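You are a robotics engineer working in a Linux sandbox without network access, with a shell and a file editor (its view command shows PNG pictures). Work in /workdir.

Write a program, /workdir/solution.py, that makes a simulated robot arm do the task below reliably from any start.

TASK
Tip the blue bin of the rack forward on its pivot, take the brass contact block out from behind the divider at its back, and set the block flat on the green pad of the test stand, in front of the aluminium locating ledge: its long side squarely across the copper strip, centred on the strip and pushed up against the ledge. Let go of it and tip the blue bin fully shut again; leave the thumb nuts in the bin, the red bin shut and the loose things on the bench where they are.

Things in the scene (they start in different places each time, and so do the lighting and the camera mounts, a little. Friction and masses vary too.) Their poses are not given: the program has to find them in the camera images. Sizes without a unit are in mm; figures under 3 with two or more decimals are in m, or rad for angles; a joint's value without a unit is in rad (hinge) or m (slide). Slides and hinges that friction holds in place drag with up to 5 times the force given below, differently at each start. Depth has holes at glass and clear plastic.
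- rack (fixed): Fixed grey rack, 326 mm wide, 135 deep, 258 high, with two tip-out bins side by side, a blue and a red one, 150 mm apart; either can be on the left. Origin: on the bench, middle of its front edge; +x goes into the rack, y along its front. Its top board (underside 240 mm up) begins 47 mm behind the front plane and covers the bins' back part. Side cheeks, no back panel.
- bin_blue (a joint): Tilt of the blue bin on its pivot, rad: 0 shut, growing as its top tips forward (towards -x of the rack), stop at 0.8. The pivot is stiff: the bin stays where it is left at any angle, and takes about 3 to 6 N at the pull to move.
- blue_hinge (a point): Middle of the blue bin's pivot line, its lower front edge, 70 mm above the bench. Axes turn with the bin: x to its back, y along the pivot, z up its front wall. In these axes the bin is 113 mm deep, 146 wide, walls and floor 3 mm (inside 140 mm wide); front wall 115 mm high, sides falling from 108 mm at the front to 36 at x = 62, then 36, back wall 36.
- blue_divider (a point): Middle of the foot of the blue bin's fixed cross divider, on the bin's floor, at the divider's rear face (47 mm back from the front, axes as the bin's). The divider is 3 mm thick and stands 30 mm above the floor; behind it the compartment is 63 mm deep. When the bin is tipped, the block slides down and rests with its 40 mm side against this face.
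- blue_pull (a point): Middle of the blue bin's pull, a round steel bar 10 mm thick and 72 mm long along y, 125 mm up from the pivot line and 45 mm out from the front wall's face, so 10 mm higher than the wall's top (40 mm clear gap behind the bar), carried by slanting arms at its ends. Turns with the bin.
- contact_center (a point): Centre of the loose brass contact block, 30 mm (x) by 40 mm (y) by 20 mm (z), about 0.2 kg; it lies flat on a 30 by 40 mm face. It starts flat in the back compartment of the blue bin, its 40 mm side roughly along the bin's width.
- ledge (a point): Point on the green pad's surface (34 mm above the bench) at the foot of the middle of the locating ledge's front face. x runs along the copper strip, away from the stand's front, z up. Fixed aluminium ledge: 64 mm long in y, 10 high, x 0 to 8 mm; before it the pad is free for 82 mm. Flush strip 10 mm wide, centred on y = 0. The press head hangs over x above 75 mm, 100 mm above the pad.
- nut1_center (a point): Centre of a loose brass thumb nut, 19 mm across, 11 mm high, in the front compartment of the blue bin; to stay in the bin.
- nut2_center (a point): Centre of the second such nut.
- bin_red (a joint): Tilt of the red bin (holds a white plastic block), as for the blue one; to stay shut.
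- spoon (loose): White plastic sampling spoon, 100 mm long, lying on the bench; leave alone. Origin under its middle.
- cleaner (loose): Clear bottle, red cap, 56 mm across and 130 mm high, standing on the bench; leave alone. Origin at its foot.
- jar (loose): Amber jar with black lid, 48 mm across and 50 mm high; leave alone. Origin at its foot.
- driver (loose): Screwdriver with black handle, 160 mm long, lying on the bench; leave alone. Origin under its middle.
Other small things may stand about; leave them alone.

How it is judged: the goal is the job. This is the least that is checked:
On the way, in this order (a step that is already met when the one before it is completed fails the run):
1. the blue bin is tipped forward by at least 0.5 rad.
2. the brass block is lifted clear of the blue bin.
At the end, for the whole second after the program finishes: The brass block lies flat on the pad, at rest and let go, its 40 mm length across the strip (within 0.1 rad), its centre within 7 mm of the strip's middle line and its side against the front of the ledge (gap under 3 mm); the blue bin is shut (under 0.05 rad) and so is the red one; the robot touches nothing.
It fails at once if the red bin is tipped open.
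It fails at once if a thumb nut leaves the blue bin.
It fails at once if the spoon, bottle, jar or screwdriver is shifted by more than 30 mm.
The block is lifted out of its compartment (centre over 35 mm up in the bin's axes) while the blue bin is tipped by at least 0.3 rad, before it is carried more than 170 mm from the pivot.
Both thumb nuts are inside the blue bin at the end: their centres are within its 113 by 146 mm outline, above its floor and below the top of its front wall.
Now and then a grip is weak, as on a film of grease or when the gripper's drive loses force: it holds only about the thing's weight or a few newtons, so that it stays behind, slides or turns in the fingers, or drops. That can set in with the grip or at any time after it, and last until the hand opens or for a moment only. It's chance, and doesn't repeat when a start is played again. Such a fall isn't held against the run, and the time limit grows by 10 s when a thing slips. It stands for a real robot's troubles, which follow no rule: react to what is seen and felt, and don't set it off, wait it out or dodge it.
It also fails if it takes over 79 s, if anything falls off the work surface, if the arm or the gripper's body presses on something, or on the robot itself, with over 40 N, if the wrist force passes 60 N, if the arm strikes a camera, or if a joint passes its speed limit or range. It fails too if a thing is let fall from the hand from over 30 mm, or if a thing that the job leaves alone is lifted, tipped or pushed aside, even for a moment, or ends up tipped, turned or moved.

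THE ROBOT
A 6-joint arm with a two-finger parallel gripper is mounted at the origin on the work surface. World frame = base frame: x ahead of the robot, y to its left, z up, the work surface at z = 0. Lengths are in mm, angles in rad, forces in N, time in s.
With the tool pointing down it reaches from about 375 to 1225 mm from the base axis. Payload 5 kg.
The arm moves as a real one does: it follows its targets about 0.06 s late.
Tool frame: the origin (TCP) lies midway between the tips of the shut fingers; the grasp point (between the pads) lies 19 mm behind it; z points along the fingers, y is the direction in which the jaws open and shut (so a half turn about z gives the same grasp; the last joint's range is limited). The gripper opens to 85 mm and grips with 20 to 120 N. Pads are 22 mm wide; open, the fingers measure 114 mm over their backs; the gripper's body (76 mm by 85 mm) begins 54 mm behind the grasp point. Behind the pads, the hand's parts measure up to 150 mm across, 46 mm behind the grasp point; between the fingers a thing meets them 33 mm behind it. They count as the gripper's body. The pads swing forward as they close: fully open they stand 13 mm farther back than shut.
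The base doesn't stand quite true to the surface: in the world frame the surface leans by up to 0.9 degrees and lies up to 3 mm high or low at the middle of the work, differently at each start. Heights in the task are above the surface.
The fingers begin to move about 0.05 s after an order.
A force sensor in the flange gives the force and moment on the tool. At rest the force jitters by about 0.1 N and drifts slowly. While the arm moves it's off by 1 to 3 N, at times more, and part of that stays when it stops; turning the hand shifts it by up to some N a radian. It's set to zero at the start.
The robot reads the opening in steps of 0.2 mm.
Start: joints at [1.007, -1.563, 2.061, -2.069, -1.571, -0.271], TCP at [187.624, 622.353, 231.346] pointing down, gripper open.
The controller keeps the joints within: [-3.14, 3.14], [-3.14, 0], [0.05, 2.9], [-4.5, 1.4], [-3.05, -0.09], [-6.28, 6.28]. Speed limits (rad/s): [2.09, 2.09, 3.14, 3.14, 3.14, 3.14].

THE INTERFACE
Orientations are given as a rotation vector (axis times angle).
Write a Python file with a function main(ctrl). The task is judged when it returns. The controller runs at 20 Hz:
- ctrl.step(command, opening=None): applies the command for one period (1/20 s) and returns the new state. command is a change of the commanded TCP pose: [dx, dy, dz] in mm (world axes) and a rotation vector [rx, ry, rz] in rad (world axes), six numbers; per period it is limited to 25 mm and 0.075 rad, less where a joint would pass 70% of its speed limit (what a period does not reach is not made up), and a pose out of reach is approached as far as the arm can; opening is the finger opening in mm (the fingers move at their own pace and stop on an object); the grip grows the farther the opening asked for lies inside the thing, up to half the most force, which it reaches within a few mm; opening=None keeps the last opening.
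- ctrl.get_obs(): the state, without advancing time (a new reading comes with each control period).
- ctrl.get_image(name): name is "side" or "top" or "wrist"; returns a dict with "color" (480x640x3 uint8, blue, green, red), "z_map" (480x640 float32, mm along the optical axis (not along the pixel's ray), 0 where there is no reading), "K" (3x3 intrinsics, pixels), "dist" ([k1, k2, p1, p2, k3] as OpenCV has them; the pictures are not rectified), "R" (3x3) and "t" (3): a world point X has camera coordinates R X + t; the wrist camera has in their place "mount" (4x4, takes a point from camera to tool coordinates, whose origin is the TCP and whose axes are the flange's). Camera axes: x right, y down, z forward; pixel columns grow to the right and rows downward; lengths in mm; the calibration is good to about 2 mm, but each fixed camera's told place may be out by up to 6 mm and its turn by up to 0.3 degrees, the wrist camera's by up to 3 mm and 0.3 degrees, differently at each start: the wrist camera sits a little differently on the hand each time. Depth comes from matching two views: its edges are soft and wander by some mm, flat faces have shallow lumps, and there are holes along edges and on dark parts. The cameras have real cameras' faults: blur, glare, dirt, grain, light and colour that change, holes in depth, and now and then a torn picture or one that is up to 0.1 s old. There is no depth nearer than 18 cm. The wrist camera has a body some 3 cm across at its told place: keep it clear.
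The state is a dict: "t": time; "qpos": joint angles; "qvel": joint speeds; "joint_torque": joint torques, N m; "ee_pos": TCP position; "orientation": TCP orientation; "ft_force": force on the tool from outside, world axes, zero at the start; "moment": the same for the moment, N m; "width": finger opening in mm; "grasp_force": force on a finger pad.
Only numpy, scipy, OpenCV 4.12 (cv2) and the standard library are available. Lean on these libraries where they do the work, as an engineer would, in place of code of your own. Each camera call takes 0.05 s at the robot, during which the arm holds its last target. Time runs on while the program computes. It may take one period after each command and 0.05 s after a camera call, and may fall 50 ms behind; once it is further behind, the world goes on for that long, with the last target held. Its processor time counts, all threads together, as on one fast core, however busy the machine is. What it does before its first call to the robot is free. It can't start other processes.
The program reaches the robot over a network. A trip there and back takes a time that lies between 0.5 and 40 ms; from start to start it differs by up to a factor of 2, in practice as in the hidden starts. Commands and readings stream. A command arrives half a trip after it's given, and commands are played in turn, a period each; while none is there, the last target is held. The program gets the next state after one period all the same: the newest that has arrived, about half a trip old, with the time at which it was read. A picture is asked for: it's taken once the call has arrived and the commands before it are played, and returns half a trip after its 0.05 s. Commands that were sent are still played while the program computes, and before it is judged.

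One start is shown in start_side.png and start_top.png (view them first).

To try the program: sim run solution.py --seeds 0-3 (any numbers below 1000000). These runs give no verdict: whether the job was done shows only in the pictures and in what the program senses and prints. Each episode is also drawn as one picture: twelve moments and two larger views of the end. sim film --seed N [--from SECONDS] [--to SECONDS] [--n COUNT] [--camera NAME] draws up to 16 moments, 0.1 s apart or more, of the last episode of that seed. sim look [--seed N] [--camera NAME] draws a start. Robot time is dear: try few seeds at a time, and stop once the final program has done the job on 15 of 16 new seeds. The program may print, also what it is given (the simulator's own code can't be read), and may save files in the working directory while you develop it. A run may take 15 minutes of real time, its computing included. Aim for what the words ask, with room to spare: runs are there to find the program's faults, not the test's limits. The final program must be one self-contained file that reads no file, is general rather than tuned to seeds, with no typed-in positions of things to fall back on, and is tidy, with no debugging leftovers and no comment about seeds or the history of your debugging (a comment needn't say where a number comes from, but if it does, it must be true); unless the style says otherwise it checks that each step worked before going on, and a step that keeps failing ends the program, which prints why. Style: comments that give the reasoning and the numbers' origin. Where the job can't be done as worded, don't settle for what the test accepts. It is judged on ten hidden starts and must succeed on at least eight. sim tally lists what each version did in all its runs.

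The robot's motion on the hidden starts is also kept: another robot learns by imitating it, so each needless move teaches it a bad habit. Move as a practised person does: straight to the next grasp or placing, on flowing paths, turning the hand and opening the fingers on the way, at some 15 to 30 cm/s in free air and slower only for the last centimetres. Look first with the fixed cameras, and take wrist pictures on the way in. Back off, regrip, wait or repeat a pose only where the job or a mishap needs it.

View /workdir/start_side.png

View /workdir/start_top.png

```bash
cd /workdir; ls -la; sim --help; sim run --help; sim look --help; sim film --help; nproc; python3 -c "import matplotlib; print(matplotlib.__version__)"; python3 --version
```

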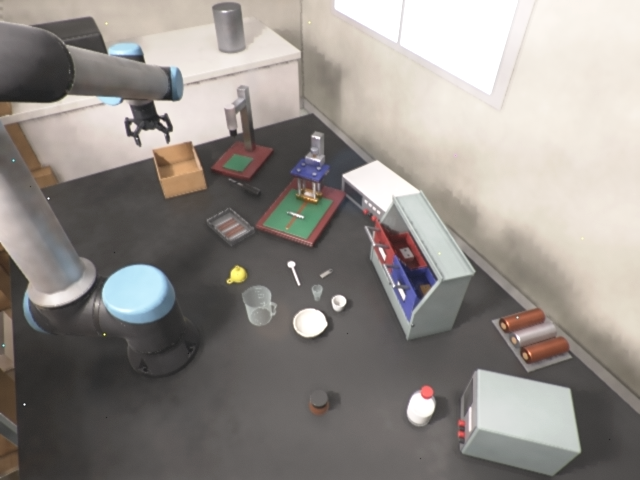

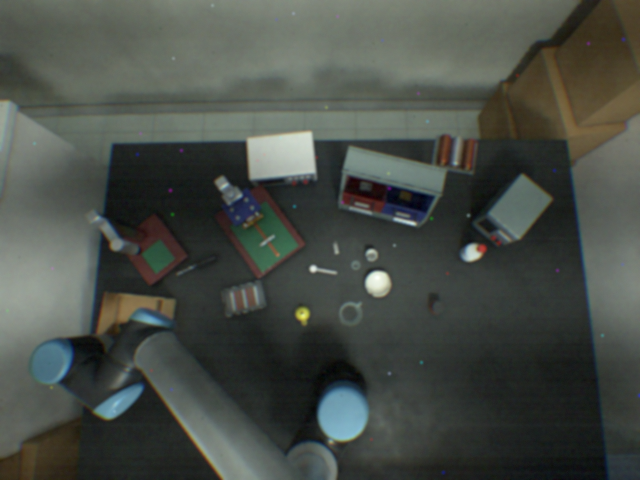

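```text
total 700
drwxr-xr-x  3 agent agent   4096 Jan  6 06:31 .
drwxr-xr-x 23 root  root    4096 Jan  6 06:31 ..
drwxr-xr-x  2 agent agent   4096 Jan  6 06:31 pics
-rw-r--r--  1 agent agent 344842 Jan  1  1970 start_side.png
-rw-r--r--  1 agent agent 352730 Jan  1  1970 start_top.png
usage: sim [-h] {run,look,film,tally} ...

positional arguments:
  {run,look,film,tally}

options:
  -h, --help            show this help message and exit
usage: sim run [-h] [--seeds SEEDS] [--film] program

positional arguments:
  program

options:
  -h, --help     show this help message and exit
  --seeds SEEDS
  --film
usage: sim look [-h] [--seed SEED] [--camera CAMERA]

options:
  -h, --help       show this help message and exit
  --seed SEED
  --camera CAMERA
usage: sim film [-h] [--seed SEED] [--from START] [--to STOP] [--n N]
                [--camera CAMERA]

options:
  -h, --help       show this help message and exit
  --seed SEED
  --from START
  --to STOP
  --n N
  --camera CAMERA
4
Python 3.13.15
Traceback (most recent call last):
  File "<string>", line 1, in <module>
    import matplotlib; print(matplotlib.__version__)
    ^^^^^^^^^^^^^^^^^
ModuleNotFoundError: No module named 'matplotlib'
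```

```bash
cd /workdir; mkdir -p data; cat > grab.py <<'E'
import numpy as np, pickle, time, os
def main(ctrl):
    d={}
    o=ctrl.get_obs(); print(o)
    for n in ['top','side','wrist']:
        d[n]=[ctrl.get_image(n) for i in range(2)]
    d['obs']=ctrl.get_obs()
    print(d['obs']['t'])
    k=0
    while os.path.exists(f'data/s{k}.pkl'): k+=1
    for n in ['top','side','wrist']:
        print({a:np.round(b,3).tolist() for a,b in d[n][0].items() if a not in('color','z_map')})
    pickle.dump(d,open(f'data/g_{int(abs(d["top"][0]["t"][0])*1e4)}.pkl','wb'))
    print('saved',int(abs(d["top"][0]["t"][0])*1e4))
E
time sim run grab.py --seeds 0-7; ls data pics
```

```text
seed 0: ran (1.62 s)
  peaks (forces smoothed over 0.04 s; joint_speed as a share of its limit): {'wrist_N': 0.06, 'joint_speed': 0.0}
  printed:
    {'t': 0.0, 'qpos': array([ 1.00698887, -1.5633059 ,  2.06122121, -2.06879583, -1.57079956,
           -0.27102882]), 'qvel': array([ 6.74347833e-04, -4.08048298e-04, -1.38143795e-03, -4.18750995e-04,
           -1.00301710e-03,  3.52087224e-05]), 'joint_torque': array([ 2.36596523e-02, -4.27245360e+01, -4.12972950e+01, -4.10234315e+00,
           -7.74978431e-03,  3.09989802e-03]), 'ee_pos': array([187.62336718, 622.33941599, 231.33615657]), 'orientation': array([-2.52169456e+00, -1.87363004e+00, -1.25221226e-04]), 'ft_force': array([0., 0., 0.]), 'moment': array([-7.95415457e-05, -1.11917496e-03,  6.77000572e-04]), 'grasp_force': 0.0, 'width': 85.32000000000001}
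    0.325
    {'K': [[334.0, 0.0, 330.643], [0.0, 334.0, 248.071], [0.0, 0.0, 1.0]], 'dist': [-0.03, 0.0, 0.0, 0.0, 0.0], 'R': [[-0.007, -1.0, -0.007], [-0.983, 0.008, -0.183], [0.183, 0.005, -0.983]], 't': [26.647, 530.411, 1181.376]}
    {'K': [[434.21, 0.0, 319.42], [0.0, 433.64, 237.98], [0.0, 0.0, 1.0]], 'dist': [-0.051, 0.063, -0.0, 0.001, -0.022], 'R': [[0.872, -0.489, 0.001], [-0.341, -0.609, -0.716], [0.351, 0.624, -0.698]], 't': [-437.926, 285.911, 1172.881]}
    {'K': [[268.513, 0.0, 319.5], [0.0, 268.513, 239.5], [0.0, 0.0, 1.0]], 'dist': [0.0, 0.0, 0.0, 0.0, 0.0], 'mount': [[0.001, -0.956, -0.295, 75.496], [1.0, 0.001, 0.0, 5.632], [-0.0, -0.295, 0.956, -141.891], [0.0, 0.0, 0.0, 1.0]]}
    saved 266474
seed 1: ran (1.62 s)
  peaks (forces smoothed over 0.04 s; joint_speed as a share of its limit): {'wrist_N': 0.04, 'joint_speed': 0.0}
  printed:
    {'t': 0.0, 'qpos': array([ 1.00700243, -1.56329365,  2.06120237, -2.06880928, -1.57079588,
           -0.27099327]), 'qvel': array([-0.00027953,  0.00027632, -0.0009361 , -0.00037839,  0.00167418,
            0.00091186]), 'joint_torque': array([-6.80414242e-01, -4.16672446e+01, -4.16097293e+01, -4.13047096e+00,
           -1.03134563e-02,  7.16493030e-03]), 'ee_pos': array([187.62210614, 622.35530929, 231.34181236]), 'orientation': array([-2.52170662e+00, -1.87359597e+00, -1.52515316e-04]), 'ft_force': array([0., 0., 0.]), 'moment': array([0.01297187, 0.00864742, 0.00488794]), 'grasp_force': 0.0, 'width': 85.32000000000001}
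    0.325
    {'K': [[334.0, 0.0, 330.643], [0.0, 334.0, 248.071], [0.0, 0.0, 1.0]], 'dist': [-0.03, 0.0, 0.0, 0.0, 0.0], 'R': [[-0.02, -1.0, -0.003], [-0.984, 0.02, -0.179], [0.179, -0.0, -0.984]], 't': [48.773, 527.038, 1204.446]}
    {'K': [[434.21, 0.0, 319.42], [0.0, 433.64, 237.98], [0.0, 0.0, 1.0]], 'dist': [-0.051, 0.063, -0.0, 0.001, -0.022], 'R': [[0.859, -0.511, -0.03], [-0.384, -0.604, -0.698], [0.339, 0.611, -0.715]], 't': [-420.023, 310.142, 1180.014]}
    {'K': [[268.513, 0.0, 319.5], [0.0, 268.513, 239.5], [0.0, 0.0, 1.0]], 'dist': [0.0, 0.0, 0.0, 0.0, 0.0], 'mount': [[0.001, -0.956, -0.295, 75.497], [1.0, 0.001, 0.0, 5.63], [-0.0, -0.295, 0.956, -141.894], [0.0, 0.0, 0.0, 1.0]]}
    saved 487729
seed 2: ran (1.63 s)
  peaks (forces smoothed over 0.04 s; joint_speed as a share of its limit): {'wrist_N': 0.03, 'joint_speed': 0.0}
  printed:
    {'t': 0.0, 'qpos': array([ 1.00702057, -1.56329313,  2.06121108, -2.06879711, -1.57081034,
           -0.27098243]), 'qvel': array([-4.80447146e-04, -7.00459136e-04, -6.82688791e-05,  1.17329089e-03,
           -4.71181596e-04, -6.58735451e-04]), 'joint_torque': array([ 1.92378981e-01, -4.29836876e+01, -4.12226066e+01, -4.09555370e+00,
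           -4.27170805e-03, -5.54452972e-03]), 'ee_pos': array([187.60986684, 622.34936605, 231.33460912]), 'orientation': array([-2.52171679e+00, -1.87361782e+00, -1.29317530e-04]), 'ft_force': array([0., 0., 0.]), 'moment': array([-0.00019913,  0.00188453,  0.00142111]), 'grasp_force': 0.0, 'width': 85.32000000000001}
    0.3333
    {'K': [[334.0, 0.0, 330.643], [0.0, 334.0, 248.071], [0.0, 0.0, 1.0]], 'dist': [-0.03, 0.0, 0.0, 0.0, 0.0], 'R': [[0.014, -1.0, 0.017], [-0.982, -0.017, -0.189], [0.189, -0.014, -0.982]], 't': [14.242, 533.499, 1202.552]}
    {'K': [[434.21, 0.0, 319.42], [0.0, 433.64, 237.98], [0.0, 0.0, 1.0]], 'dist': [-0.051, 0.063, -0.0, 0.001, -0.022], 'R': [[0.86, -0.51, 0.006], [-0.36, -0.615, -0.701], [0.361, 0.601, -0.713]], 't': [-444.586, 295.124, 1184.028]}
    {'K': [[268.513, 0.0, 319.5], [0.0, 268.513, 239.5], [0.0, 0.0, 1.0]], 'dist': [0.0, 0.0, 0.0, 0.0, 0.0], 'mount': [[0.001, -0.956, -0.295, 75.492], [1.0, 0.001, 0.0, 5.627], [-0.0, -0.295, 0.956, -141.897], [0.0, 0.0, 0.0, 1.0]]}
    saved 142420
seed 3: ran (1.64 s)
  peaks (forces smoothed over 0.04 s; joint_speed as a share of its limit): {'wrist_N': 0.03, 'joint_speed': 0.0}
  printed:
    {'t': 0.0, 'qpos': array([ 1.00700734, -1.5632956 ,  2.06119753, -2.0687987 , -1.57077762,
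           -0.2710004 ]), 'qvel': array([-0.00054887,  0.00074221, -0.00015901,  0.00106971, -0.00032742,
           -0.00057285]), 'joint_torque': array([ 8.06557864e-01, -4.30995909e+01, -4.11905670e+01, -4.08400690e+00,
            2.73772145e-02, -1.06488737e-03]), 'ee_pos': array([187.61433333, 622.35868461, 231.3447684 ]), 'orientation': array([-2.52168275e+00, -1.87360182e+00, -1.36632691e-04]), 'ft_force': array([0., 0., 0.]), 'moment': array([-0.01021204,  0.00159949,  0.00778489]), 'grasp_force': 0.0, 'width': 85.32000000000001}
    0.3417
    {'K': [[334.0, 0.0, 330.643], [0.0, 334.0, 248.071], [0.0, 0.0, 1.0]], 'dist': [-0.03, 0.0, 0.0, 0.0, 0.0], 'R': [[0.023, -1.0, -0.011], [-0.985, -0.021, -0.172], [0.171, 0.014, -0.985]], 't': [38.47, 508.985, 1208.019]}
    {'K': [[434.21, 0.0, 319.42], [0.0, 433.64, 237.98], [0.0, 0.0, 1.0]], 'dist': [-0.051, 0.063, -0.0, 0.001, -0.022], 'R': [[0.862, -0.507, 0.021], [-0.342, -0.61, -0.715], [0.375, 0.609, -0.699]], 't': [-425.367, 282.712, 1151.427]}
    {'K': [[268.513, 0.0, 319.5], [0.0, 268.513, 239.5], [0.0, 0.0, 1.0]], 'dist': [0.0, 0.0, 0.0, 0.0, 0.0], 'mount': [[0.001, -0.956, -0.295, 75.496], [1.0, 0.001, 0.0, 5.63], [-0.0, -0.295, 0.956, -141.893], [0.0, 0.0, 0.0, 1.0]]}
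    saved 384700
seed 4: ran (1.64 s)
  peaks (forces smoothed over 0.04 s; joint_speed as a share of its limit): {'wrist_N': 0.03, 'joint_speed': 0.0}
  printed:
    {'t': 0.0, 'qpos': array([ 1.00700555, -1.56329312,  2.06120712, -2.06878787, -1.57079293,
           -0.27100124]), 'qvel': array([-7.49439915e-05,  4.21563242e-04, -4.54649010e-04, -6.17271564e-04,
           -7.04834352e-04, -1.30990721e-04]), 'joint_torque': array([-5.01671021e-01, -4.17130902e+01, -4.16088828e+01, -4.12797742e+00,
           -1.66425089e-02, -4.17333402e-03]), 'ee_pos': array([187.61470953, 622.34886826, 231.33595794]), 'orientation': array([-2.52170172e+00, -1.87361405e+00, -1.11725839e-04]), 'ft_force': array([0., 0., 0.]), 'moment': array([ 0.00181154, -0.00338817,  0.01585499]), 'grasp_force': 0.0, 'width': 85.32000000000001}
    0.3417
    {'K': [[334.0, 0.0, 330.643], [0.0, 334.0, 248.071], [0.0, 0.0, 1.0]], 'dist': [-0.03, 0.0, 0.0, 0.0, 0.0], 'R': [[0.012, -1.0, -0.011], [-0.983, -0.009, -0.184], [0.184, 0.013, -0.983]], 't': [37.894, 531.781, 1207.726]}
    {'K': [[434.21, 0.0, 319.42], [0.0, 433.64, 237.98], [0.0, 0.0, 1.0]], 'dist': [-0.051, 0.063, -0.0, 0.001, -0.022], 'R': [[0.891, -0.454, -0.007], [-0.332, -0.639, -0.694], [0.311, 0.621, -0.72]], 't': [-425.868, 275.416, 1218.667]}
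    {'K': [[268.513, 0.0, 319.5], [0.0, 268.513, 239.5], [0.0, 0.0, 1.0]], 'dist': [0.0, 0.0, 0.0, 0.0, 0.0], 'mount': [[0.001, -0.956, -0.295, 75.498], [1.0, 0.001, 0.0, 5.629], [-0.0, -0.295, 0.956, -141.894], [0.0, 0.0, 0.0, 1.0]]}
    saved 378938
seed 5: ran (1.64 s)
  peaks (forces smoothed over 0.04 s; joint_speed as a share of its limit): {'wrist_N': 0.04, 'joint_speed': 0.0}
  printed:
    {'t': 0.0, 'qpos': array([ 1.00700835, -1.56330739,  2.06120358, -2.06881903, -1.57079045,
           -0.27101826]), 'qvel': array([ 0.0004284 ,  0.00133333, -0.00044773, -0.00134874,  0.00087702,
           -0.00028198]), 'joint_torque': array([ 4.90247819e-02, -4.30447380e+01, -4.12196235e+01, -4.08809751e+00,
           -2.07815836e-02,  3.57711932e-03]), 'ee_pos': array([187.61786491, 622.35848966, 231.35083502]), 'orientation': array([-2.52166715e+00, -1.87362715e+00, -1.82090104e-04]), 'ft_force': array([0., 0., 0.]), 'moment': array([-0.0152587 , -0.00536665, -0.00130178]), 'grasp_force': 0.0, 'width': 85.32000000000001}
    0.3417
    {'K': [[334.0, 0.0, 330.643], [0.0, 334.0, 248.071], [0.0, 0.0, 1.0]], 'dist': [-0.03, 0.0, 0.0, 0.0, 0.0], 'R': [[-0.016, -1.0, 0.004], [-0.984, 0.015, -0.179], [0.179, -0.006, -0.984]], 't': [32.865, 519.407, 1193.838]}
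    {'K': [[434.21, 0.0, 319.42], [0.0, 433.64, 237.98], [0.0, 0.0, 1.0]], 'dist': [-0.051, 0.063, -0.0, 0.001, -0.022], 'R': [[0.855, -0.518, -0.026], [-0.376, -0.583, -0.721], [0.358, 0.626, -0.693]], 't': [-413.067, 319.491, 1179.534]}
    {'K': [[268.513, 0.0, 319.5], [0.0, 268.513, 239.5], [0.0, 0.0, 1.0]], 'dist': [0.0, 0.0, 0.0, 0.0, 0.0], 'mount': [[0.001, -0.956, -0.295, 75.492], [1.0, 0.001, 0.0, 5.629], [-0.0, -0.295, 0.956, -141.895], [0.0, 0.0, 0.0, 1.0]]}
    saved 328654
seed 6: ran (1.62 s)
  peaks (forces smoothed over 0.04 s; joint_speed as a share of its limit): {'wrist_N': 0.04, 'joint_speed': 0.0}
  printed:
    {'t': 0.0, 'qpos': array([ 1.00698758, -1.5633095 ,  2.06120311, -2.06880434, -1.57081491,
           -0.27098498]), 'qvel': array([-0.00045049,  0.00105383,  0.00031168, -0.00080398,  0.00025981,
            0.00031954]), 'joint_torque': array([-5.72580563e-01, -4.19680676e+01, -4.15297896e+01, -4.11352624e+00,
           -1.15162339e-02,  3.42304511e-03]), 'ee_pos': array([187.63459663, 622.34733652, 231.35068342]), 'orientation': array([-2.52173962e+00, -1.87357520e+00, -1.78166834e-04]), 'ft_force': array([0., 0., 0.]), 'moment': array([ 0.0018873 , -0.01021137,  0.00704111]), 'grasp_force': 0.0, 'width': 85.32000000000001}
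    0.325
    {'K': [[334.0, 0.0, 330.643], [0.0, 334.0, 248.071], [0.0, 0.0, 1.0]], 'dist': [-0.03, 0.0, 0.0, 0.0, 0.0], 'R': [[0.013, -1.0, 0.001], [-0.988, -0.013, -0.156], [0.156, 0.001, -0.988]], 't': [14.474, 534.319, 1205.916]}
    {'K': [[434.21, 0.0, 319.42], [0.0, 433.64, 237.98], [0.0, 0.0, 1.0]], 'dist': [-0.051, 0.063, -0.0, 0.001, -0.022], 'R': [[0.885, -0.465, 0.012], [-0.32, -0.628, -0.71], [0.338, 0.625, -0.704]], 't': [-438.785, 287.021, 1188.198]}
    {'K': [[268.513, 0.0, 319.5], [0.0, 268.513, 239.5], [0.0, 0.0, 1.0]], 'dist': [0.0, 0.0, 0.0, 0.0, 0.0], 'mount': [[0.001, -0.956, -0.295, 75.497], [1.0, 0.001, 0.0, 5.63], [-0.0, -0.295, 0.956, -141.893], [0.0, 0.0, 0.0, 1.0]]}
    saved 144744
seed 7: ran (1.62 s)
  peaks (forces smoothed over 0.04 s; joint_speed as a share of its limit): {'wrist_N': 0.02, 'joint_speed': 0.0}
  printed:
    {'t': 0.0, 'qpos': array([ 1.00699274, -1.56329262,  2.0612002 , -2.06882428, -1.570793  ,
           -0.27101388]), 'qvel': array([-0.00043368,  0.00023771,  0.00075961, -0.00039623,  0.00287602,
           -0.00125618]), 'joint_torque': array([ 4.33797826e-01, -4.32666877e+01, -4.11402375e+01, -4.06979906e+00,
           -4.51510013e-03, -1.05974467e-02]), 'ee_pos': array([187.63043142, 622.35868666, 231.34431571]), 'orientation': array([-2.52168957e+00, -1.87360469e+00, -1.74538742e-04]), 'ft_force': array([0., 0., 0.]), 'moment': array([ 0.01203332, -0.00419431, -0.01111042]), 'grasp_force': 0.0, 'width': 85.32000000000001}
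    0.325
    {'K': [[334.0, 0.0, 330.643], [0.0, 334.0, 248.071], [0.0, 0.0, 1.0]], 'dist': [-0.03, 0.0, 0.0, 0.0, 0.0], 'R': [[0.03, -0.999, -0.023], [-0.979, -0.024, -0.203], [0.202, 0.029, -0.979]], 't': [33.731, 526.249, 1177.883]}
    {'K': [[434.21, 0.0, 319.42], [0.0, 433.64, 237.98], [0.0, 0.0, 1.0]], 'dist': [-0.051, 0.063, -0.0, 0.001, -0.022], 'R': [[0.866, -0.499, -0.021], [-0.362, -0.598, -0.716], [0.345, 0.627, -0.698]], 't': [-404.124, 290.255, 1199.112]}
    {'K': [[268.513, 0.0, 319.5], [0.0, 268.513, 239.5], [0.0, 0.0, 1.0]], 'dist': [0.0, 0.0, 0.0, 0.0, 0.0], 'mount': [[0.001, -0.956, -0.295, 75.5], [1.0, 0.001, 0.0, 5.628], [-0.0, -0.295, 0.956, -141.896], [0.0, 0.0, 0.0, 1.0]]}
    saved 337305
8 run
data:
g_142420.pkl
g_144744.pkl
g_266474.pkl
g_328654.pkl
g_337305.pkl
g_378938.pkl
g_384700.pkl
g_487729.pkl

pics:

real	0m28.530s
user	0m0.035s
sys	0m0.025s
```

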